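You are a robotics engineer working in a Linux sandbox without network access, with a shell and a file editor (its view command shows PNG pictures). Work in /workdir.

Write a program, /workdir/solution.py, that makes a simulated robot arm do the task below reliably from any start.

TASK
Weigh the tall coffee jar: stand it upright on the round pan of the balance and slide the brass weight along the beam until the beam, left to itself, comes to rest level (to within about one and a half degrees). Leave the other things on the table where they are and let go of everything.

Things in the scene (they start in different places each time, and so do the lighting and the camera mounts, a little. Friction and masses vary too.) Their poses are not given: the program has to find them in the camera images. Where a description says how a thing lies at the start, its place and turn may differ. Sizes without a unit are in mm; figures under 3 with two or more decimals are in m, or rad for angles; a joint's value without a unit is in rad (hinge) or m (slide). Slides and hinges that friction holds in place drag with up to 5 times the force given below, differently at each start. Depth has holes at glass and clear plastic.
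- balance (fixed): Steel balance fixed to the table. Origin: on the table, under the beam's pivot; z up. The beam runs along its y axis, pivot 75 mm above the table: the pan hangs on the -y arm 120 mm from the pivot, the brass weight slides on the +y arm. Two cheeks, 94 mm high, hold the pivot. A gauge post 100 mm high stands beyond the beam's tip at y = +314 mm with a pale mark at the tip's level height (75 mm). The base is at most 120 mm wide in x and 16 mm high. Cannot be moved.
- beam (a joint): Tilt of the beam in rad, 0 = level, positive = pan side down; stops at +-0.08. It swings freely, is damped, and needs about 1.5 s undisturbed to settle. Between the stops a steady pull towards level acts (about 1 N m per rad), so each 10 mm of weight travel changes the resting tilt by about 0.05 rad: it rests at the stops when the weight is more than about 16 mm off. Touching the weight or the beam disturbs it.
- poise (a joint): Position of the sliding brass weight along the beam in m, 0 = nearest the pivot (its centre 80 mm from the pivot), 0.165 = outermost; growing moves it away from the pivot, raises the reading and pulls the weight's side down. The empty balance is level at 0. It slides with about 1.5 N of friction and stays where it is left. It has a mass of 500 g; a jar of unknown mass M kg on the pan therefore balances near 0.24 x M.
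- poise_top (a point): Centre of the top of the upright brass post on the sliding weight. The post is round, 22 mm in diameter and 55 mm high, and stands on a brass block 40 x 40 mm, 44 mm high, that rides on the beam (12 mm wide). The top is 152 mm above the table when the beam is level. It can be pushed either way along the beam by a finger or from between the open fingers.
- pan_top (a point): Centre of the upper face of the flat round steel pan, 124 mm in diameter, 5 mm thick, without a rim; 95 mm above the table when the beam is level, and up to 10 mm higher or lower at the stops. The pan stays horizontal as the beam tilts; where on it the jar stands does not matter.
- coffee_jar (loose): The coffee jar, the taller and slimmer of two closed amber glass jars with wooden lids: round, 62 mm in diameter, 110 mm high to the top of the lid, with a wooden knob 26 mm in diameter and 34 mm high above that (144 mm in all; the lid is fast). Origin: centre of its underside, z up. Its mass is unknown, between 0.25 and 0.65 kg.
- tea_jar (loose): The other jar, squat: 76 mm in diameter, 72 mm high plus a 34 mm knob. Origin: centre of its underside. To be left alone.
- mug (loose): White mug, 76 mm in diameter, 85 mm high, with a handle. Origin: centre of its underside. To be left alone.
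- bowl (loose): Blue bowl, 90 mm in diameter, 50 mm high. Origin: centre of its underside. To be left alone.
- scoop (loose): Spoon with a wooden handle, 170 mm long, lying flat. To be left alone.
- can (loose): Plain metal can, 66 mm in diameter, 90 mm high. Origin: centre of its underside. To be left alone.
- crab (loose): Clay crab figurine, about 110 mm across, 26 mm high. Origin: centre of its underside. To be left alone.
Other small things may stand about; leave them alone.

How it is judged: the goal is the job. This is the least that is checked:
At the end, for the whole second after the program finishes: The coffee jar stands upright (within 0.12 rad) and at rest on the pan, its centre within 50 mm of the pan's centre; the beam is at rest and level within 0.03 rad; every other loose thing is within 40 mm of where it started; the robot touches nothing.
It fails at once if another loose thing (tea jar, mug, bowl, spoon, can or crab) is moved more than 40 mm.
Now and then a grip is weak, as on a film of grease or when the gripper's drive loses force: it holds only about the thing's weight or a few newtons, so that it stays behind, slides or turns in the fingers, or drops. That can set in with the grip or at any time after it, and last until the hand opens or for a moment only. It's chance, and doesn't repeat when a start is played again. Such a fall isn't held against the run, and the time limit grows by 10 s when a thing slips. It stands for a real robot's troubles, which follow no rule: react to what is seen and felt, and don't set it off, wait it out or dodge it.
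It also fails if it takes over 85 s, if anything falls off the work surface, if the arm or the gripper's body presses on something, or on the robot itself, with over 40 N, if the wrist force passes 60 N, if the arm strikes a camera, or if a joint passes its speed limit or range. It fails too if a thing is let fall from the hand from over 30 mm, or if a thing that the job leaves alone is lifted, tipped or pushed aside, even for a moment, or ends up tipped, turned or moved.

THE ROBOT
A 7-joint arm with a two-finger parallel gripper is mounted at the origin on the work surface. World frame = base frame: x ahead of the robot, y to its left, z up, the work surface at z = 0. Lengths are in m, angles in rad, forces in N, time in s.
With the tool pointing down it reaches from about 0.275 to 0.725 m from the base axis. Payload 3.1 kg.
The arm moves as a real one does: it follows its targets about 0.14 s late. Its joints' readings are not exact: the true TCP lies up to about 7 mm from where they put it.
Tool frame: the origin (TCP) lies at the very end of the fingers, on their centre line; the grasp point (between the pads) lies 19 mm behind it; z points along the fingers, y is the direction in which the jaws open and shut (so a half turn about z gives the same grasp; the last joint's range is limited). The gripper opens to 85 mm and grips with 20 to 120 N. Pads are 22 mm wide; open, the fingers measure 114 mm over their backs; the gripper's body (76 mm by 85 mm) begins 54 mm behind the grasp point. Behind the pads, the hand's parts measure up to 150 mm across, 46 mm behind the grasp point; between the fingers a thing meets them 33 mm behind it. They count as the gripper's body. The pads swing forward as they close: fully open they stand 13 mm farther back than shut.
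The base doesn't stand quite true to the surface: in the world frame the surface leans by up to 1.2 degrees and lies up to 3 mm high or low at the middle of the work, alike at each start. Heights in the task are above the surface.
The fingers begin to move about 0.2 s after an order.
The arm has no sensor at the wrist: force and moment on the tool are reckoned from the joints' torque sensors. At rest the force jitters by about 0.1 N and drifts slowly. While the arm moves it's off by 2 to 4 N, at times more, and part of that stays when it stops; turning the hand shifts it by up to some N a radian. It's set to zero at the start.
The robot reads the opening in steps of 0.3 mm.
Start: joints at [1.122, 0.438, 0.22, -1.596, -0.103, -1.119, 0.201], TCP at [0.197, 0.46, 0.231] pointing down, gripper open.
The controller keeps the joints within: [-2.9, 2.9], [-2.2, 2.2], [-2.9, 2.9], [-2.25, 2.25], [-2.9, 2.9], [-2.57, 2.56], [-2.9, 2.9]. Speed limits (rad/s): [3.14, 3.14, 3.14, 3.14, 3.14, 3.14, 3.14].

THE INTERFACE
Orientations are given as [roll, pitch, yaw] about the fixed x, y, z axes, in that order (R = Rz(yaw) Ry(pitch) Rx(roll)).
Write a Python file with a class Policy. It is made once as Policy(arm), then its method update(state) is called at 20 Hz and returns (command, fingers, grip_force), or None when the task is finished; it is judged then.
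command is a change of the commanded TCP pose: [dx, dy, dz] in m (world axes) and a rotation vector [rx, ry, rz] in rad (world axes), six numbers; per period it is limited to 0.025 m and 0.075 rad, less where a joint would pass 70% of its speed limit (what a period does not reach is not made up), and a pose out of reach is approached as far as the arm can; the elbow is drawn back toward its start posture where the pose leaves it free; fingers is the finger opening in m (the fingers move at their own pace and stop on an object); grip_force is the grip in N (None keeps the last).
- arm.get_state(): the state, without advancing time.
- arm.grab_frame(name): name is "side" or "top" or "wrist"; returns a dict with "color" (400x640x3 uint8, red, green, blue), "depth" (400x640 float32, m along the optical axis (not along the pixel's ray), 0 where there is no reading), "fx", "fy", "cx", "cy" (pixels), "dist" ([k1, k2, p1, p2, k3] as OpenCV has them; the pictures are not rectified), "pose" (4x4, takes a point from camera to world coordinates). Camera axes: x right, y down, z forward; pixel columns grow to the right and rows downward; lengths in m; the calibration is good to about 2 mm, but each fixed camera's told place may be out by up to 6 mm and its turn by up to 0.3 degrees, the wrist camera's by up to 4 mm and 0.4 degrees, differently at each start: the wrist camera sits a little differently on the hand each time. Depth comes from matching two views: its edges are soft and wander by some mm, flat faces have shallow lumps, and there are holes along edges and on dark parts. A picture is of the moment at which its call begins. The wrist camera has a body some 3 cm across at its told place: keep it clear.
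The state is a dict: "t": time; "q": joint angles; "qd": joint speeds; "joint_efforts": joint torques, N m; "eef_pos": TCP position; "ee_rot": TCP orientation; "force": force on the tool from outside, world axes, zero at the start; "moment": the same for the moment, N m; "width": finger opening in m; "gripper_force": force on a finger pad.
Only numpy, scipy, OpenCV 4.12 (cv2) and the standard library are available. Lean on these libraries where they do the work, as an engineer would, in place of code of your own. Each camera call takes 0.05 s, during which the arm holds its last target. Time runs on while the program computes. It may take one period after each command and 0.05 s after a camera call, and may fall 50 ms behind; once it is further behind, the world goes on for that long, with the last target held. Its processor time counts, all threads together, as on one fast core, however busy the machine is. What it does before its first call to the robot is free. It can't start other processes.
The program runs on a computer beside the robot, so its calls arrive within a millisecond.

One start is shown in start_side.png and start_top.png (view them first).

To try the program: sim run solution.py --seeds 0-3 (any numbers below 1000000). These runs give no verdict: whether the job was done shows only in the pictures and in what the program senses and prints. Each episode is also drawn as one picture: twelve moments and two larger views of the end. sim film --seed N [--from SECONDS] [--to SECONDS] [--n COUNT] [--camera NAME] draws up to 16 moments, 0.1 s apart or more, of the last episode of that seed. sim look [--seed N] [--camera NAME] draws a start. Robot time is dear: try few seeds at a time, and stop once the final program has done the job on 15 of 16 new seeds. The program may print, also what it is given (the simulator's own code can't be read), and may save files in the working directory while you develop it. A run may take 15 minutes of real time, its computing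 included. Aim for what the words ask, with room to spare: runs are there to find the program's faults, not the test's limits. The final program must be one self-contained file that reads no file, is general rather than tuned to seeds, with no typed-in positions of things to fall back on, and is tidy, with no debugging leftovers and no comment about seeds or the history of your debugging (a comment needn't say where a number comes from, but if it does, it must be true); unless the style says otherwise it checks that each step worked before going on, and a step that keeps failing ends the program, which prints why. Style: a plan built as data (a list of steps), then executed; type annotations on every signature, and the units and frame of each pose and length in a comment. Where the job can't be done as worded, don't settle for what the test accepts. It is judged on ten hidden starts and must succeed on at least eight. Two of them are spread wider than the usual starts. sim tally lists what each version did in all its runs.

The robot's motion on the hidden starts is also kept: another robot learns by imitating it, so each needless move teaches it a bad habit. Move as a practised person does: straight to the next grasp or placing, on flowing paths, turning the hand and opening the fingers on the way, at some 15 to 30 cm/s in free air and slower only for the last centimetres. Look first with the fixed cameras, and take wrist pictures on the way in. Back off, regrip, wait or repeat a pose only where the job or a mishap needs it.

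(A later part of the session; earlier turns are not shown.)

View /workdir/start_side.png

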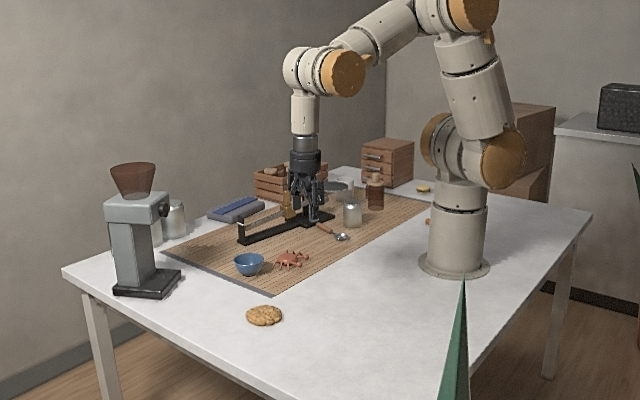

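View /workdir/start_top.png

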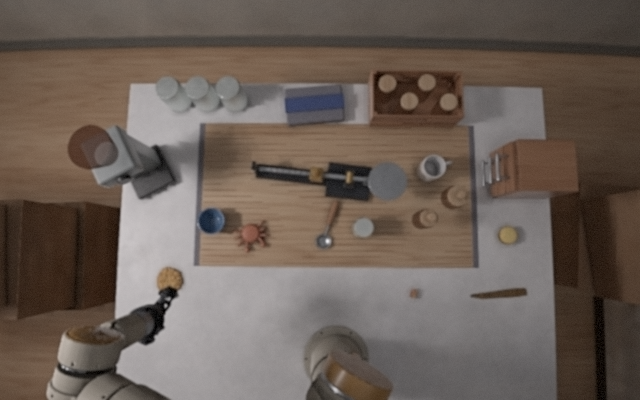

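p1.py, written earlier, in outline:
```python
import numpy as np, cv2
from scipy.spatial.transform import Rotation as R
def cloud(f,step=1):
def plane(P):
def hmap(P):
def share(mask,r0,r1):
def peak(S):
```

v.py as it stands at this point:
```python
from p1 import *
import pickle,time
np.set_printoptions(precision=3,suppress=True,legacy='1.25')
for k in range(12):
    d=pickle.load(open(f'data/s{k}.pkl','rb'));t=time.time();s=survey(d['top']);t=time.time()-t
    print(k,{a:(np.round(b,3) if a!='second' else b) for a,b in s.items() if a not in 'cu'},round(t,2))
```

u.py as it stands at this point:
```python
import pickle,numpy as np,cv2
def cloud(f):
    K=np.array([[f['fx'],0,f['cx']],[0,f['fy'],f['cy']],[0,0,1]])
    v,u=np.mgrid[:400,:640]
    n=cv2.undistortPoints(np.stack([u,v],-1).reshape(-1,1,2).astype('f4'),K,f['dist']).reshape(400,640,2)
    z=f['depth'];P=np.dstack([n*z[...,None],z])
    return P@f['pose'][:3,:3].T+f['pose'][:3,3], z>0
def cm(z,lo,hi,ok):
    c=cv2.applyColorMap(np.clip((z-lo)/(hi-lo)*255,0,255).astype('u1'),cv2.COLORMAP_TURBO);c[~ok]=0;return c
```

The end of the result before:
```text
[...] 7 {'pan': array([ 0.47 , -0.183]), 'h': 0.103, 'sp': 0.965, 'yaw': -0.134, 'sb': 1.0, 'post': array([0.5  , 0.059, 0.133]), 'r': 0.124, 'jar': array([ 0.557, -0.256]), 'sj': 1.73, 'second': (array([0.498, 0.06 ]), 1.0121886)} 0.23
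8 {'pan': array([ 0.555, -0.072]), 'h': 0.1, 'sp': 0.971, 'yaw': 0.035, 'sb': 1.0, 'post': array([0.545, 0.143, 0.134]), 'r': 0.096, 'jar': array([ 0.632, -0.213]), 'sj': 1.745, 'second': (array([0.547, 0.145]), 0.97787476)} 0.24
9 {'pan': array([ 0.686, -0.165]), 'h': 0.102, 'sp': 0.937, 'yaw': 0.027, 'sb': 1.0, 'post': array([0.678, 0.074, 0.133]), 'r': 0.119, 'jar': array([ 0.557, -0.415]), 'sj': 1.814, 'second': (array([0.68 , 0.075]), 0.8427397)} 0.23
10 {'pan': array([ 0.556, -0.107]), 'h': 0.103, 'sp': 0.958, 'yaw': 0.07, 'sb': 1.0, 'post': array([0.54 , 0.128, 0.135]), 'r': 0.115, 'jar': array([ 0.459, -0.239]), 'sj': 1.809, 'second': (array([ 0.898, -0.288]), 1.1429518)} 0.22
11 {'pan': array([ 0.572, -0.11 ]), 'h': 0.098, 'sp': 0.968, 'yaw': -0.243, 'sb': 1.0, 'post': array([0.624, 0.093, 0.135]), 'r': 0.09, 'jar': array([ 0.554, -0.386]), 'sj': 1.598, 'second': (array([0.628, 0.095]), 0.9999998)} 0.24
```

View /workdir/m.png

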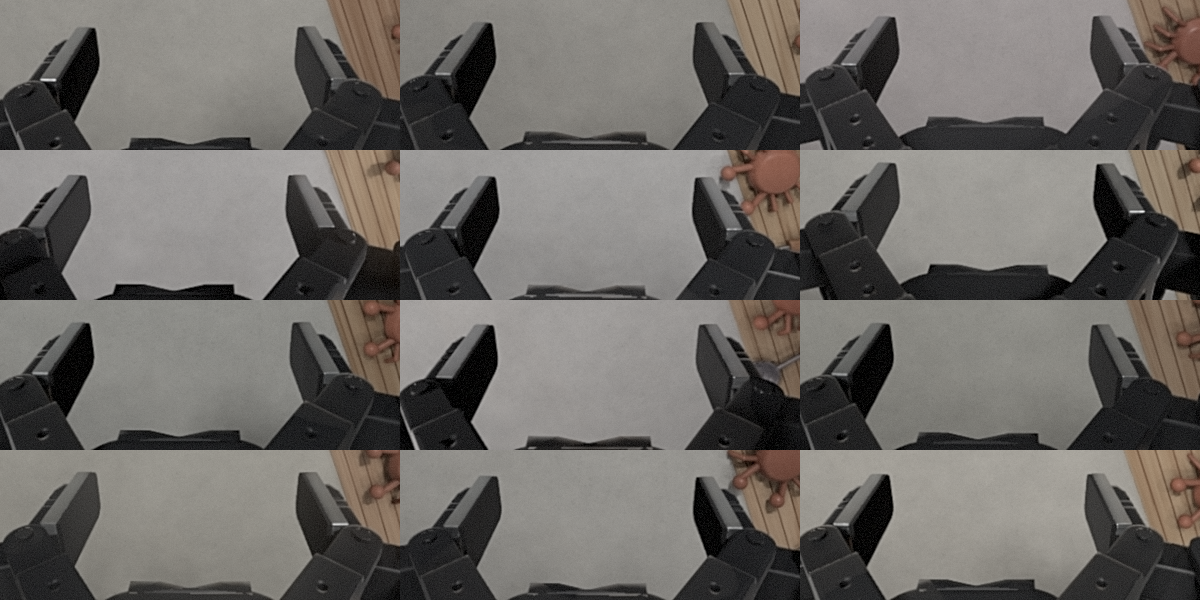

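```bash
cd /workdir; cat > v.py <<'E'
from p1 import *
import pickle,time
np.set_printoptions(precision=1,suppress=True,legacy='1.25')
out=[]
for k in range(12):
    d=pickle.load(open(f'data/s{k}.pkl','rb'));s=d['st'];f=d['wrist']
    Rm=R.from_euler('xyz',s['ee_rot']).as_matrix()
    P=(cloud(f)-s['eef_pos'])@Rm
    Q=P[(P[:,2]<0.0)&(P[:,2]>-.045)&(abs(P[:,0])<.025)&(abs(P[:,1])<.065)]
    r=[]
    for sg in(-1,1):
        F=Q[Q[:,1]*sg>0]
        r+=[np.percentile(F[:,2],98)]
        G=F[(F[:,2]>-.04)&(F[:,2]<-.02)]
        r+=[np.percentile(G[:,0],85),np.median(G[G[:,0]<np.percentile(G[:,0],85)-.006,1])]
    g=f['color'].max(2); near=cv2.dilate(((f['depth']>0)&(f['depth']<.2)).astype('u1'),np.ones((11,11)))>0
    px=[]
    m=near&(g<.6*np.median(g[200:260,280:360]))
    m=cv2.morphologyEx(m.astype('u1'),cv2.MORPH_OPEN,np.ones((3,3)))>0
    for sl,sg in((slice(150,320),1),(slice(320,490),-1)):
        v,u=np.nonzero(m[240:340,sl]);u=u+sl.start;v=v+240
        t=v.min();mm=(v>t+8)&(v<t+25)
        px+=[t,np.mean([sg*(sg*u[v==a]).max() for a in range(t+8,t+25)])]
    r=np.array(r)*1e3;px=np.array(px)
    print(k,r,'ymid',round((r[2]+r[5])/2,1),px,round((px[1]+px[3])/2,1),round(px[3]-px[1],1))
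    out.append([(r[2]+r[5])/2,(px[1]+px[3])/2,(r[1]+r[4])/2,(r[0]+r[3])/2])
out=np.array(out);print(out.mean(0),out.std(0));c=np.polyfit(out[:,1],out[:,0],1);print(c*1000,out[:,0]-np.polyval(c,out[:,1]))
E
python3 v.py
```

```text
0 [-13.    8.1 -40.5 -14.4   8.2  45. ] ymid 2.3 [278.  216.9 277.  416.2] 316.6 199.2
1 [-13.2  10.4 -41.7 -12.4  10.8  43.9] ymid 1.1 [273.  213.5 273.  414.1] 313.8 200.6
2 [-10.4  11.1 -41.8  -9.8  11.4  43.4] ymid 0.8 [267.  216.4 266.  411.4] 313.9 195.0
3 [-12.2   8.6 -44.7 -12.2   8.6  41.2] ymid -1.8 [276.  208.1 276.  406.6] 307.4 198.6
4 [-12.2   7.4 -41.5 -10.7   6.9  44. ] ymid 1.3 [277.  216.8 278.  413.4] 315.1 196.6
5 [ -9.3  12.6 -41.1  -8.9  12.5  44.9] ymid 1.9 [263.  216.9 264.  414.6] 315.8 197.6
6 [-12.4  10.2 -43.1 -13.7  10.1  42.2] ymid -0.4 [273.  211.2 273.  410.7] 311.0 199.5
7 [-13.4  10.3 -40.5 -14.5  10.5  44.8] ymid 2.1 [275.  215.  275.  417.3] 316.1 202.3
8 [-12.2   9.2 -43.8 -11.3   8.9  42.1] ymid -0.8 [274.  211.1 275.  410.1] 310.6 199.0
9 [-13.4  10.3 -40.2 -10.5  10.3  45.1] ymid 2.5 [273.  217.2 273.  417.2] 317.2 200.1
10 [ -9.9   6.4 -41.4  -9.9   6.7  44.7] ymid 1.7 [276.  218.8 277.  414.3] 316.5 195.5
11 [-12.6   8.1 -44.3 -11.3   7.9  41.1] ymid -1.6 [275.  210.8 274.  405.7] 308.3 194.9
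[  0.7 313.5   9.4 -11.8] [1.5 3.3 1.7 1.4]
[    442.7 -138051.6] [ 0.2  0.2 -0.1  0.2 -0.2  0.2 -0.1  0.2 -0.2  0.1 -0.4 -0. ]
```

```bash
cd /workdir; mkdir -p ex; { cat p1.py; cat <<'E'
import pickle,os
DT=.05
class Policy:
    def __init__(s,arm):
        s.arm=arm;s.g=s.run();s.log=[];s.fr=[];s.tag='';s.w=.085;s.F=60
    def update(s,st):
        s.st=st
        try: c=next(s.g)
        except StopIteration:
            pickle.dump((s.log,s.fr,s.S),open(f'ex/e{len(os.listdir("ex"))}.pkl','wb'));return None
        s.log.append(dict(st,tag=s.tag,ref=s.p.copy(),rot=s.r.as_rotvec()))
        return c,s.w,s.F
    def tick(s,goal,rot,speed,beyond=0):
        d=goal-s.p;n=np.linalg.norm(d)
        v=min(speed,np.sqrt(2*.5*(n+beyond)+.0125**2)-.0125,(n+beyond)/DT)
        dv=d/max(n,1e-9)*v-s.v;s.v=s.v+dv*min(1,.9*DT/max(np.linalg.norm(dv),1e-9))
        s.p=s.p+s.v*DT
        e=(rot*s.r.inv()).as_rotvec();a=np.linalg.norm(e);w=e*min(.25,.04/max(a,1e-9));s.r=R.from_rotvec(w)*s.r
        return np.r_[s.v*DT,w]
    def go(s,goal,rot,speed=.25,blend=0,stop=None):
        goal=np.array(goal)
        while np.linalg.norm(goal-s.p)>max(blend,.0003):
            if stop and stop(): s.v*=0;return
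            yield s.tick(goal,rot,speed,blend)
    def wait(s,t):
        s.v*=0
        for _ in range(int(t/DT)): yield np.zeros(6)
    def pic(s,n='wrist'):
        f=s.arm.grab_frame(n);s.fr.append(dict(f,tag=s.tag,st=s.st));return f
    def run(s):
        s.p=s.st['eef_pos'].copy();s.v=np.zeros(3);s.r=R.from_euler('xyz',s.st['ee_rot'])
        S=s.S=survey(s.pic('top'));s.pic();c=S['c']
        at=lambda xy,h:np.r_[xy,h+c[:2]@xy+c[2]]
        rot=R.from_euler('xyz',[np.pi,0,S['yaw']])
        s.tag='tojar';s.w=.06
        yield from s.go(at(S['jar'],.20),rot,blend=.06)
        f=s.pic();P=cloud(f,2);cw=plane(P);h=P[:,2]-P[:,:2]@cw[:2]-cw[2]
        K=P[(np.linalg.norm(P[:,:2]-S['jar'],axis=1)<.035)&(h>.136)&(h<.16)];k=K.mean(0);print('knob',k,S['jar'],cw,c,len(K))
        yield from s.go(k+[0,0,.03],rot,blend=.015)
        s.pic()
        yield from s.go(k+[0,0,-.027],rot,.12)
        yield from s.wait(.5);s.pic()
        s.tag='close';s.w=0
        yield from s.wait(1.2);s.pic();print(s.st['width'])
        s.tag='lift';g=s.p.copy()
        yield from s.go(g+[0,0,.125],rot,.2,blend=.01)
        s.tag='carry';pan=np.r_[S['pan']+k[:2]-S['jar'],g[2]+c[:2]@(S['pan']-S['jar'])]
        yield from s.go(pan+[0,0,.125],rot,.2)
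        s.tag='hover';yield from s.wait(.8);s.pic()
        s.tag='down';yield from s.go(pan+[0,0,.095],rot,.04);f0=s.st['force'][2]
        s.tag='touch';yield from s.go(pan+[0,0,.078],rot,.012,stop=lambda:s.st['force'][2]>f0+4)
        s.tag='stopped';yield from s.wait(.5)
        s.tag='open';s.w=.046;yield from s.wait(1.);s.pic()
        s.tag='up';yield from s.go(s.p+[0,0,.05],rot,blend=.01)
        post=at(S['post'][:2]+k[:2]-S['jar'],.2)
        s.tag='topost';yield from s.go(post+[0,0,.03],rot,blend=.05)
        f=s.pic();P=cloud(f,2);cw=plane(P);h=P[:,2]-P[:,:2]@cw[:2]-cw[2]
        K=P[(np.linalg.norm(P[:,:2]-post[:2],axis=1)<.035)&(h>.13)&(h<.18)];K=K[K[:,2]>np.percentile(K[:,2],95)-.005];k=K.mean(0);print('post',k,post,cw)
        yield from s.go(k+[0,0,.025],rot,blend=.015)
        yield from s.go(k+[0,0,-.033],rot,.1)
        s.tag='atpost';yield from s.wait(.3);s.pic()
        u=np.r_[S['u'],0];r=S['r']
        for p in(.075,.1,.125,.15):
            s.tag=f'push{p}';yield from s.go(s.p+u*(p+.08-r+.012),rot,.08);yield from s.wait(.3);s.pic();r=p+.08
            s.tag=f'rest{p}';yield from s.go(s.p-u*.012,rot,.08)
            for _ in range(4):
                yield from s.wait(.35);s.pic()
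        s.pic('top');s.pic('side')
        yield from s.go(s.p+[0,0,.08],rot)
E
} > ex1.py; sim run ex1.py --seeds 0-1; ls pics
```

```text
seed 0: ran (27.57 s, 0.17 s of it while the program computed)
  peaks (forces smoothed over 0.04 s; joint_speed as a share of its limit): {'wrist_N': 11.72, 'joint_speed': 0.34}
  printed:
    knob [ 0.6150781  -0.35058424  0.14202833] [ 0.61801928 -0.34960685] [-0.01871689  0.00697396  0.01422309] [-0.00869282 -0.00373193  0.00589562] 323
    0.024332
    post [0.58537907 0.06890029 0.15883045] [0.59381247 0.07968926 0.20043632] [-0.01908072  0.0022568   0.01115286]
seed 1: ran (26.78 s, 0.13 s of it while the program computed)
  peaks (forces smoothed over 0.04 s; joint_speed as a share of its limit): {'wrist_N': 5.75, 'joint_speed': 0.23}
  printed:
    knob [ 0.45434152 -0.13316899  0.14271809] [ 0.45316156 -0.12556798] [-0.01844513 -0.00148476  0.00913086] [-0.00896454 -0.00015425  0.00631665] 306
    0.025564
    post [0.57234089 0.15141236 0.13987368] [0.57048972 0.14824409 0.2011796 ] [-0.02178462 -0.00287186  0.01136217]
seed 0 drawn, picture: /workdir/pics/film_14_0.png
seed 1 drawn, picture: /workdir/pics/film_14_1.png
2 run
film_14_0.png
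film_14_1.png
```

View /workdir/pics/film_14_0.png

```bash
cd /workdir; ls ex; cat > v.py <<'E'
from u import *
import sys
np.set_printoptions(precision=1,suppress=True,legacy='1.25',linewidth=200)
log,fr,S=pickle.load(open('ex/e0.pkl','rb'))
for i,l in enumerate(log[:330]):
  if i%2==0: print(round(l['t'],2),l['tag'],(l['ref']*1e3),(l['eef_pos']-l['ref'])*1e3,np.round(l['force'],2).tolist(),round(l['width']*1e3,1),round(l['gripper_force']))
o=[]
W=[f for f in fr if f['fx']<350]
for i in (1,2,4,5,7,8,9,13,18,23):
    f=W[i];P,ok=cloud(f);o.append(np.hstack([f['color'][...,::-1],cm(P[...,2],0,.17,ok)]));cv2.putText(o[-1],f['tag'],(10,20),0,.7,(255,255,255),2)
cv2.imwrite('d.png',np.vstack(o[:5]));cv2.imwrite('m.png',np.vstack(o[5:]))
E
python3 v.py
```

View /workdir/d.png

View /workdir/m.png

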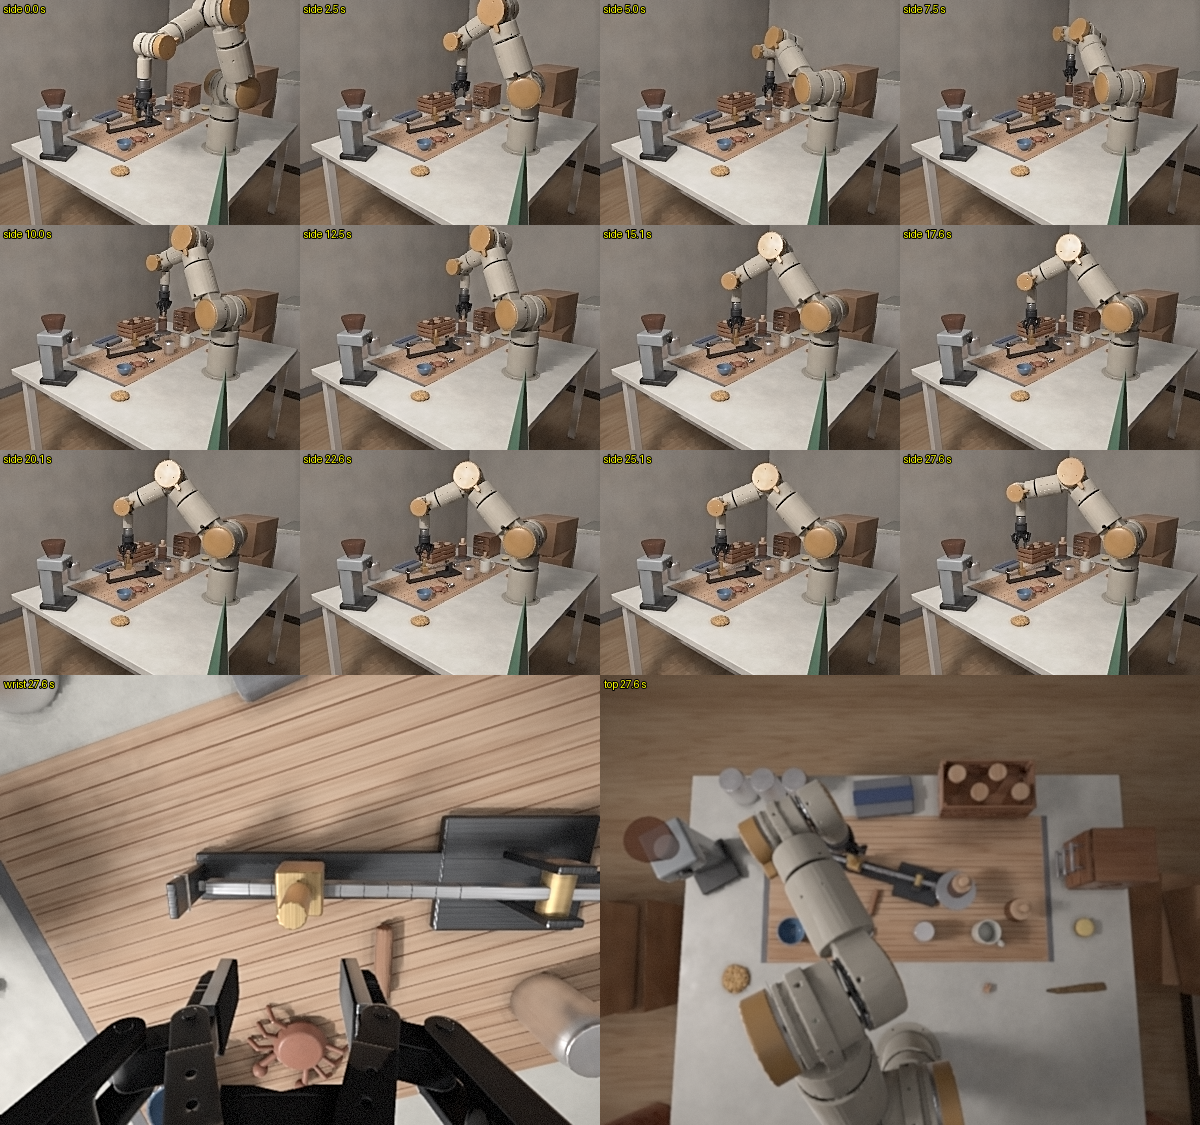

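```text
e0.pkl
e1.pkl
0.0 tojar [196.2 455.1 229.3] [-1.   2.   0.1] [0.0, 0.0, 0.0] 85.3 0
0.38 tojar [201.4 445.1 229. ] [-6.1 11.9  0.4] [-0.27, -0.18, 0.1] 85.3 0
0.47 tojar [210.8 427.2 228.3] [-11.9  26.7   1.9] [-0.4, 0.31, -2.32] 85.3 0
0.57 tojar [222.4 405.  227.6] [-18.1  38.7   2.7] [-0.08, 1.92, -2.9] 73.3 0
0.68 tojar [234.  382.9 226.8] [-22.2  43.4   2.8] [-1.07, 1.08, -1.48] 60.4 0
0.78 tojar [245.6 360.8 226.1] [-22.2  43.7   3.2] [-0.9, 1.27, -1.08] 60.1 0
0.88 tojar [257.2 338.6 225.3] [-22.   43.9   3.5] [0.72, 0.24, 0.25] 60.1 0
0.97 tojar [268.8 316.5 224.6] [-21.9  44.1   3.6] [1.59, 0.52, -0.88] 60.1 0
1.07 tojar [280.4 294.4 223.8] [-21.8  44.2   3.7] [0.72, -0.83, -0.7] 60.1 0
1.18 tojar [292.  272.3 223.1] [-21.   44.2   3.7] [1.73, -0.61, -0.45] 60.1 0
1.27 tojar [303.6 250.1 222.3] [-20.5  43.7   3.7] [1.89, -1.57, 1.52] 60.1 0
1.38 tojar [315.2 228.  221.5] [-20.5  43.8   3.7] [1.09, -0.88, -2.09] 60.1 0
1.48 tojar [326.8 205.9 220.8] [-20.4  44.    3.7] [1.69, -0.99, -1.17] 60.1 0
1.57 tojar [338.4 183.7 220. ] [-20.4  44.1   3.8] [1.0, -0.99, -0.58] 60.1 0
1.68 tojar [350.  161.6 219.3] [-20.1  44.5   5. ] [1.98, -0.17, -1.78] 60.1 0
1.77 tojar [361.6 139.5 218.5] [-20.5  44.3   5.9] [3.31, -1.19, -1.56] 60.1 0
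1.88 tojar [373.2 117.3 217.8] [-22.7  43.1   4.8] [2.35, -1.63, -2.17] 60.1 0
1.98 tojar [384.8  95.2 217. ] [-22.6  43.5   4.7] [3.58, -1.09, -0.94] 60.1 0
2.08 tojar [396.4  73.1 216.3] [-21.9  44.    4.8] [1.3, -3.12, -1.78] 60.1 0
2.17 tojar [408.   50.9 215.5] [-20.9  44.6   4.7] [2.35, -2.09, -2.11] 60.1 0
2.27 tojar [419.6  28.8 214.7] [-20.3  44.    4.8] [-0.59, -2.39, -0.35] 60.1 0
2.38 tojar [431.2   6.7 214. ] [-20.6  42.6   5.1] [1.18, -4.21, -2.44] 60.1 0
2.48 tojar [442.8 -15.5 213.2] [-20.8  43.5   4.9] [2.43, -3.64, -1.41] 60.1 0
2.58 tojar [454.4 -37.6 212.5] [-21.   44.7   4.7] [3.22, -3.89, -0.13] 60.1 0
2.67 tojar [466.  -59.7 211.7] [-21.   44.6   4.7] [2.69, -2.52, -0.98] 60.1 0
2.77 tojar [477.6 -81.9 211. ] [-21.   44.7   4.7] [1.76, -2.88, -1.42] 60.1 0
2.88 tojar [ 489.3 -104.   210.2] [-21.   44.8   4.6] [2.56, -3.81, -1.26] 60.1 0
2.98 tojar [ 500.9 -126.1  209.5] [-21.   44.9   4.6] [3.27, -2.13, -0.9] 60.1 0
3.08 tojar [ 512.5 -148.2  208.7] [-21.   44.9   4.5] [4.97, -2.97, -1.79] 60.1 0
3.17 tojar [ 524.1 -170.4  207.9] [-20.9  45.    4.4] [2.56, -3.96, -0.94] 60.1 0
3.27 tojar [ 535.7 -192.5  207.2] [-20.9  45.1   4.3] [1.89, -2.97, 0.91] 60.1 0
3.38 tojar [ 547.3 -214.6  206.4] [-20.9  45.2   4.2] [1.62, -4.35, -0.72] 60.1 0
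3.48 tojar [ 558.9 -236.8  205.7] [-20.9  45.3   4.1] [0.6, -2.34, 0.4] 60.1 0
3.58 tojar [ 570.5 -258.9  204.9] [-20.8  45.4   3.9] [1.03, -2.66, -1.51] 60.1 0
3.67 tojar [ 582.1 -281.   204.2] [-20.7  45.4   3.8] [1.45, -2.74, -1.27] 60.1 0
3.77 tojar [ 593.7 -303.2  203.4] [-20.5  45.5   3.7] [2.24, -4.52, -0.99] 60.1 0
3.92 tojar [ 603.7 -323.7  196.3] [-13.4  33.5   8.9] [2.52, -4.07, -0.55] 60.1 0
4.03 tojar [ 610.2 -338.7  183.7] [-12.6  34.3  20. ] [1.32, -0.4, 0.59] 60.1 0
4.12 tojar [ 614.1 -348.1  172.3] [-7.1 26.6 24.1] [3.74, -4.84, 0.13] 60.1 0
4.28 tojar [ 614.8 -349.8  160.4] [-2.2 10.7 17.9] [3.52, -4.18, -2.21] 60.1 0
4.38 tojar [ 614.8 -350.   148.4] [-0.8  6.1 22.9] [1.87, -4.17, -1.56] 60.1 0
4.47 tojar [ 614.9 -350.2  136.4] [ 2.   3.3 25.7] [3.3, -4.06, -0.46] 60.1 0
4.58 tojar [ 615.  -350.4  124.8] [ 2.   3.2 25.2] [2.46, -3.87, -0.97] 60.1 0
4.67 tojar [ 615.1 -350.5  117.3] [ 1.7  3.6 19.6] [1.2, -2.86, -1.02] 60.1 0
4.78 tojar [ 615.1 -350.6  115. ] [ 1.4  3.3 10.6] [2.1, -4.55, -1.38] 60.1 0
4.88 tojar [ 615.1 -350.6  115. ] [1.1 3.1 3.8] [1.76, -4.13, -2.08] 60.1 0
4.97 tojar [ 615.1 -350.6  115. ] [1.5 2.7 2.2] [1.57, -3.73, -1.95] 60.1 0
5.08 tojar [ 615.1 -350.6  115. ] [1.5 2.6 1. ] [1.99, -4.32, -1.25] 60.1 0
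5.17 tojar [ 615.1 -350.6  115. ] [ 1.2  2.9 -0.2] [1.13, -4.42, -0.7] 60.1 0
5.28 tojar [ 615.1 -350.6  115. ] [ 0.8  3.1 -1.4] [1.38, -4.65, -0.89] 60.1 0
5.42 close [ 615.1 -350.6  115. ] [1.2 2.8 0.1] [1.6, -4.68, -0.52] 60.1 0
5.53 close [ 615.1 -350.6  115. ] [1.6 2.5 1.2] [1.87, -5.04, -0.82] 60.1 0
5.62 close [ 615.1 -350.6  115. ] [1.7 2.5 1.6] [1.65, -4.48, -1.17] 54.2 0
5.72 close [ 615.1 -350.6  115. ] [1.7 2.6 1.7] [1.9, -4.84, -1.06] 39.4 0
5.83 close [ 615.1 -350.6  115. ] [1.7 2.2 2. ] [1.0, -4.53, 5.83] 24.6 46
5.92 close [ 615.1 -350.6  115. ] [1.7 2.3 2.1] [2.24, -4.78, -1.34] 24.3 59
6.03 close [ 615.1 -350.6  115. ] [1.8 2.3 2.1] [1.76, -4.64, 0.29] 24.3 59
6.12 close [ 615.1 -350.6  115. ] [1.8 2.3 2.1] [1.83, -4.73, 0.07] 24.3 59
6.22 close [ 615.1 -350.6  115. ] [1.8 2.3 2.1] [1.73, -4.79, 0.09] 24.3 59
6.33 close [ 615.1 -350.6  115. ] [1.8 2.3 2.1] [1.83, -5.02, 0.59] 24.3 59
6.42 close [ 615.1 -350.6  115. ] [1.8 2.3 2.1] [1.74, -4.9, 0.61] 24.3 59
6.53 lift [ 615.1 -350.6  117.3] [ 1.8  2.3 -0.2] [1.73, -4.86, 0.96] 24.3 59
6.67 lift [ 615.1 -350.6  128.5] [  1.8   2.4 -11.4] [1.45, -4.95, -1.63] 24.3 59
6.78 lift [ 615.1 -350.6  147.5] [  1.8   4.1 -28.8] [2.82, -4.22, -8.07] 24.3 59
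6.88 lift [ 615.1 -350.6  167.5] [ -0.4   5.6 -37.1] [0.46, -1.29, -8.28] 24.3 59
6.97 lift [ 615.1 -350.6  187.5] [  1.5   3.7 -36.2] [1.53, -3.4, -4.66] 24.3 59
7.08 lift [ 615.1 -350.6  207.5] [  1.8   3.4 -35.7] [1.81, -3.29, -5.38] 24.3 59
7.17 lift [ 615.1 -350.6  225.7] [  1.9   3.5 -33.9] [2.41, -2.6, -5.11] 24.3 59
7.28 carry [ 614.3 -348.9  238.8] [  2.9   1.6 -27.2] [3.98, -3.34, -6.19] 24.3 59
7.38 carry [ 610.6 -340.5  246.7] [  7.2  -6.9 -17.8] [2.92, -4.77, -4.51] 24.3 59
7.47 carry [ 604.  -325.7  249. ] [ 12.7 -19.4  -8.5] [3.87, -5.32, -7.0] 24.3 59
7.58 carry [ 595.8 -307.5  248.1] [ 15.3 -29.9   1.2] [3.36, -3.19, -4.59] 24.3 59
7.67 carry [ 587.7 -289.2  247.1] [ 15.4 -36.    4.6] [2.98, -3.88, -5.62] 24.3 59
7.78 carry [ 579.5 -271.   246.2] [ 15.  -36.2   5.9] [3.63, -1.91, -5.95] 24.3 59
7.88 carry [ 571.4 -252.8  245.3] [ 15.3 -35.7   6.4] [3.62, -3.66, -4.39] 24.3 59
7.97 carry [ 563.2 -234.5  244.4] [ 15.4 -35.6   6.5] [2.18, -4.96, -5.25] 24.3 59
8.07 carry [ 555.1 -216.3  243.5] [ 15.5 -35.5   6.6] [3.81, -2.71, -5.49] 24.3 59
8.18 carry [ 546.9 -198.   242.6] [ 15.7 -35.4   6.6] [2.39, -3.88, -5.39] 24.3 59
8.28 carry [ 538.8 -179.8  241.7] [ 15.8 -35.3   6.7] [1.67, -4.21, -4.05] 24.3 59
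8.38 carry [ 532.2 -165.   240.9] [ 14.5 -31.8   6.7] [1.57, -5.15, -5.22] 24.3 59
8.47 carry [ 527.6 -154.7  240.4] [ 11.4 -24.3   6.5] [3.12, -3.94, -5.21] 24.3 59
8.57 carry [ 525.  -149.   240.1] [  7.8 -15.6   6.3] [2.07, -2.91, -5.54] 24.3 59
8.68 hover [ 524.5 -147.9  240.1] [ 4.4 -6.9  5.9] [1.72, -3.77, -5.21] 24.3 59
8.78 hover [ 524.5 -147.9  240.1] [ 2.4 -1.1  4.3] [2.9, -3.18, -5.79] 24.3 59
8.88 hover [ 524.5 -147.9  240.1] [1.9 0.7 3.2] [2.43, -3.4, -6.02] 24.3 59
8.97 hover [ 524.5 -147.9  240.1] [2.1 0.9 3.3] [2.56, -4.32, -5.02] 24.3 59
9.07 hover [ 524.5 -147.9  240.1] [2.1 1.4 3.2] [1.67, -4.38, -5.28] 24.3 59
9.18 hover [ 524.5 -147.9  240.1] [2.2 1.8 3.2] [2.0, -4.16, -4.89] 24.3 59
9.28 hover [ 524.5 -147.9  240.1] [1.9 2.2 2.9] [1.59, -4.08, -4.52] 24.3 59
9.38 hover [ 524.5 -147.9  240.1] [1.8 2.3 2.9] [2.04, -4.15, -4.69] 24.3 59
9.47 down [ 524.5 -147.9  238.1] [1.8 2.4 4.9] [1.95, -4.3, -4.89] 24.3 59
9.62 down [ 524.5 -147.9  234.1] [2.  2.4 8.9] [1.42, -4.12, -4.5] 24.3 59
9.72 down [ 524.5 -147.9  230.1] [ 2.9  2.4 10.5] [2.42, -5.63, -4.57] 24.3 59
9.82 down [ 524.5 -147.9  226.1] [1.8 2.7 9.4] [2.5, -5.37, -4.28] 24.3 59
9.93 down [ 524.5 -147.9  222.1] [1.7 3.  9. ] [2.64, -5.42, -2.7] 24.3 59
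10.03 down [ 524.5 -147.9  218.1] [1.8 3.2 9. ] [1.04, -5.47, -4.42] 24.3 59
10.12 down [ 524.5 -147.9  214.1] [1.8 3.4 9. ] [2.64, -3.18, -3.48] 24.3 59
10.22 down [ 524.5 -147.9  210.4] [1.9 3.4 8.9] [2.49, -4.31, -2.92] 24.3 59
10.32 touch [ 524.5 -147.9  209.5] [1.9 3.  5.8] [2.89, -4.3, -2.01] 24.3 59
10.43 touch [ 524.5 -147.9  208.3] [1.6 3.  4. ] [3.01, -3.93, -2.96] 24.3 59
10.53 touch [ 524.5 -147.9  207.1] [1.8 2.7 4.1] [2.21, -3.44, -3.0] 24.3 59
10.62 touch [ 524.5 -147.9  205.9] [1.9 2.6 4.3] [2.44, -3.46, -2.22] 24.3 59
10.72 touch [ 524.5 -147.9  204.7] [1.9 2.5 4.3] [2.63, -3.9, -1.98] 24.3 59
10.82 touch [ 524.5 -147.9  203.5] [1.9 2.5 4.3] [2.44, -3.82, -1.2] 24.9 34
10.93 touch [ 524.5 -147.9  202.3] [1.9 2.6 4.2] [2.26, -3.08, -1.72] 24.9 32
11.03 touch [ 524.5 -147.9  201.1] [2.1 2.6 4.3] [2.76, -2.47, 1.71] 24.0 59
11.12 stopped [ 524.5 -147.9  201.1] [2.5 2.4 3.8] [1.74, -2.15, 7.04] 24.0 60
11.22 stopped [ 524.5 -147.9  201.1] [2.7 2.3 3.4] [1.29, -1.64, 10.46] 24.0 60
11.32 stopped [ 524.5 -147.9  201.1] [2.7 2.3 3.3] [0.73, -1.72, 10.36] 24.0 60
11.43 stopped [ 524.5 -147.9  201.1] [2.7 2.2 3.3] [0.95, -1.6, 10.5] 24.0 60
11.53 stopped [ 524.5 -147.9  201.1] [2.7 2.2 3.3] [0.9, -1.6, 10.54] 24.0 60
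11.62 open [ 524.5 -147.9  201.1] [2.7 2.2 3.3] [0.85, -1.36, 10.83] 24.0 60
11.72 open [ 524.5 -147.9  201.1] [2.7 2.2 3.3] [1.07, -1.32, 10.85] 24.0 60
11.82 open [ 524.5 -147.9  201.1] [2.2 2.2 2.7] [1.63, -3.51, -0.54] 29.9 0
11.93 open [ 524.5 -147.9  201.1] [1.8 2.  2. ] [2.2, -3.83, -0.95] 44.7 0
12.03 open [ 524.5 -147.9  201.1] [1.7 2.  1.9] [2.38, -4.24, -1.79] 45.9 0
12.12 open [ 524.5 -147.9  201.1] [1.8 2.1 1.9] [2.79, -3.95, -1.49] 45.9 0
12.22 open [ 524.5 -147.9  201.1] [1.7 1.9 1.9] [2.45, -3.48, -1.55] 45.9 0
12.32 open [ 524.5 -147.9  201.1] [1.6 1.6 1.9] [2.01, -3.4, -1.52] 45.9 0
12.43 open [ 524.5 -147.9  201.1] [1.7 2.1 2. ] [2.07, -3.38, -1.63] 45.9 0
12.53 open [ 524.5 -147.9  201.1] [1.7 2.1 1.9] [2.07, -3.57, -1.47] 45.9 0
12.68 up [ 524.5 -147.9  207.8] [ 1.7  2.4 -4.9] [2.11, -3.43, -1.5] 45.9 0
12.78 up [ 524.5 -147.9  223.6] [  1.5   2.6 -20.6] [3.24, -3.23, -1.79] 45.9 0
12.88 up [ 524.5 -147.9  240.5] [ -2.3   3.  -33.2] [1.56, -4.62, -3.38] 45.9 0
12.97 topost [ 525.1 -146.   252.5] [ -0.3   2.5 -28.2] [4.1, -4.83, -0.58] 45.9 0
13.07 topost [ 527.9 -136.9  259.7] [ -1.6  -6.4 -18.9] [3.98, -3.62, 0.5] 45.9 0
13.18 topost [ 532.8 -120.7  261.8] [ -5.7 -20.4  -9.6] [2.1, -3.11, -0.22] 45.9 0
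13.28 topost [539.7 -98.1 259. ] [-10.2 -35.7   0.2] [1.19, -7.79, -1.31] 45.9 0
13.38 topost [546.9 -74.5 255.2] [-11.4 -40.2   5.9] [1.42, -3.87, -0.6] 45.9 0
13.47 topost [554.1 -50.9 251.4] [-12.2 -40.7   9.9] [0.61, -3.53, -0.13] 45.9 0
13.57 topost [561.3 -27.2 247.6] [-13.2 -40.8  11.1] [2.61, -5.16, -0.86] 45.9 0
13.68 topost [568.5  -3.6 243.8] [-13.9 -40.8  10.9] [2.09, -4.68, -1.05] 45.9 0
13.78 topost [575.7  20.1 240. ] [-13.7 -40.9  10.8] [3.03, -3.51, -0.54] 45.9 0
13.88 topost [582.9  43.7 236.2] [-12.7 -40.8  10.8] [1.45, -1.42, 0.44] 45.9 0
14.03 topost [588.3  63.5 227.2] [ -6.9 -25.1  13.9] [3.03, -1.39, -2.01] 45.9 0
14.12 topost [590.9  76.5 213. ] [ -5.  -24.4  24.8] [2.39, -3.91, 0.23] 45.9 0
14.22 topost [590.8  81.4 196.8] [ -2.2 -14.   31.7] [0.68, -2.47, 0.87] 45.9 0
14.32 topost [589.3  79.8 184.1] [ 4.8  1.6 30.4] [3.16, -3.54, -0.54] 45.9 0
14.43 topost [588.6  78.  174.3] [ 4.2  9.6 23.7] [2.17, -3.89, -1.19] 45.9 0
14.53 topost [588.   76.1 164.5] [ 3.4  8.9 21.3] [2.03, -4.2, 0.04] 45.9 0
14.62 topost [587.3  74.3 154.6] [ 4.   7.4 21.3] [2.2, -5.01, -1.36] 45.9 0
14.72 topost [586.7  72.5 144.8] [ 3.8  6.5 20.8] [1.72, -3.76, -1.64] 45.9 0
14.82 topost [586.   70.6 135. ] [ 3.5  6.2 20.3] [2.72, -3.89, -0.73] 45.9 0
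14.93 topost [585.5  69.3 127.9] [ 3.1  5.6 17.3] [3.25, -4.37, -1.4] 45.9 0
15.03 topost [585.4  68.9 125.8] [2.3 4.1 9.9] [2.26, -3.3, -1.09] 45.9 0
15.12 atpost [585.4  68.9 125.8] [1.3 2.8 3.5] [0.7, -3.88, -0.25] 45.9 0
15.22 atpost [585.4  68.9 125.8] [1.6 2.5 2.1] [0.89, -4.48, 0.48] 45.9 0
15.32 push0.075 [586.   71.1 125.8] [1.4 0.4 2.3] [1.27, -4.56, 0.35] 45.9 0
15.47 push0.075 [588.4  78.7 125.8] [-1.  -7.6  2.3] [0.92, -5.23, -0.04] 45.9 0
15.57 push0.075 [590.7  86.3 125.8] [ -3.4 -12.    0.9] [1.39, -6.66, -0.84] 45.9 0
15.68 push0.075 [593.1  94.  125.8] [ -3.1 -13.    1.1] [3.87, -4.33, -1.25] 45.9 0
15.78 push0.075 [595.4 101.6 125.8] [ -3.7 -15.2   1. ] [1.19, -9.83, -4.04] 45.9 3
15.88 push0.075 [597.8 109.3 125.8] [ -3.6 -14.4   0.9] [-0.29, -9.22, -3.67] 45.9 3
15.97 push0.075 [599.5 114.9 125.8] [ -3.1 -12.5   0.8] [0.15, -8.02, -3.98] 45.9 3
16.07 push0.075 [599.8 115.8 125.8] [-1.1 -5.9  0.7] [0.65, -8.79, -3.54] 45.9 3
16.18 push0.075 [599.8 115.8 125.8] [ 0.4 -0.6  0.5] [0.74, -8.52, -4.02] 45.9 3
16.27 push0.075 [599.8 115.8 125.8] [0.7 0.3 0.5] [0.52, -9.38, -3.28] 45.9 3
16.43 rest0.075 [598.  109.9 125.8] [2.7 6.6 0.6] [0.11, -9.29, -3.6] 45.9 3
16.52 rest0.075 [596.5 104.9 125.8] [ 4.2 11.5  0.6] [0.3, -8.97, -3.28] 45.9 3
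16.62 rest0.075 [596.3 104.4 125.8] [ 3.4 11.9 -0.3] [1.93, -1.88, -0.72] 45.9 0
16.73 rest0.075 [596.3 104.4 125.8] [ 0.8  7.7 -1.3] [1.17, -2.59, -2.35] 45.9 0
16.82 rest0.075 [596.3 104.4 125.8] [1.3 4.6 0.3] [2.36, -3.08, -2.26] 45.9 0
16.93 rest0.075 [596.3 104.4 125.8] [1.9 4.  1.3] [2.9, -3.5, -1.81] 45.9 0
17.07 rest0.075 [596.3 104.4 125.8] [1.8 3.1 1.6] [2.66, -3.08, -1.29] 45.9 0
17.18 rest0.075 [596.3 104.4 125.8] [1.8 2.8 1.8] [2.58, -3.39, -1.24] 45.9 0
```

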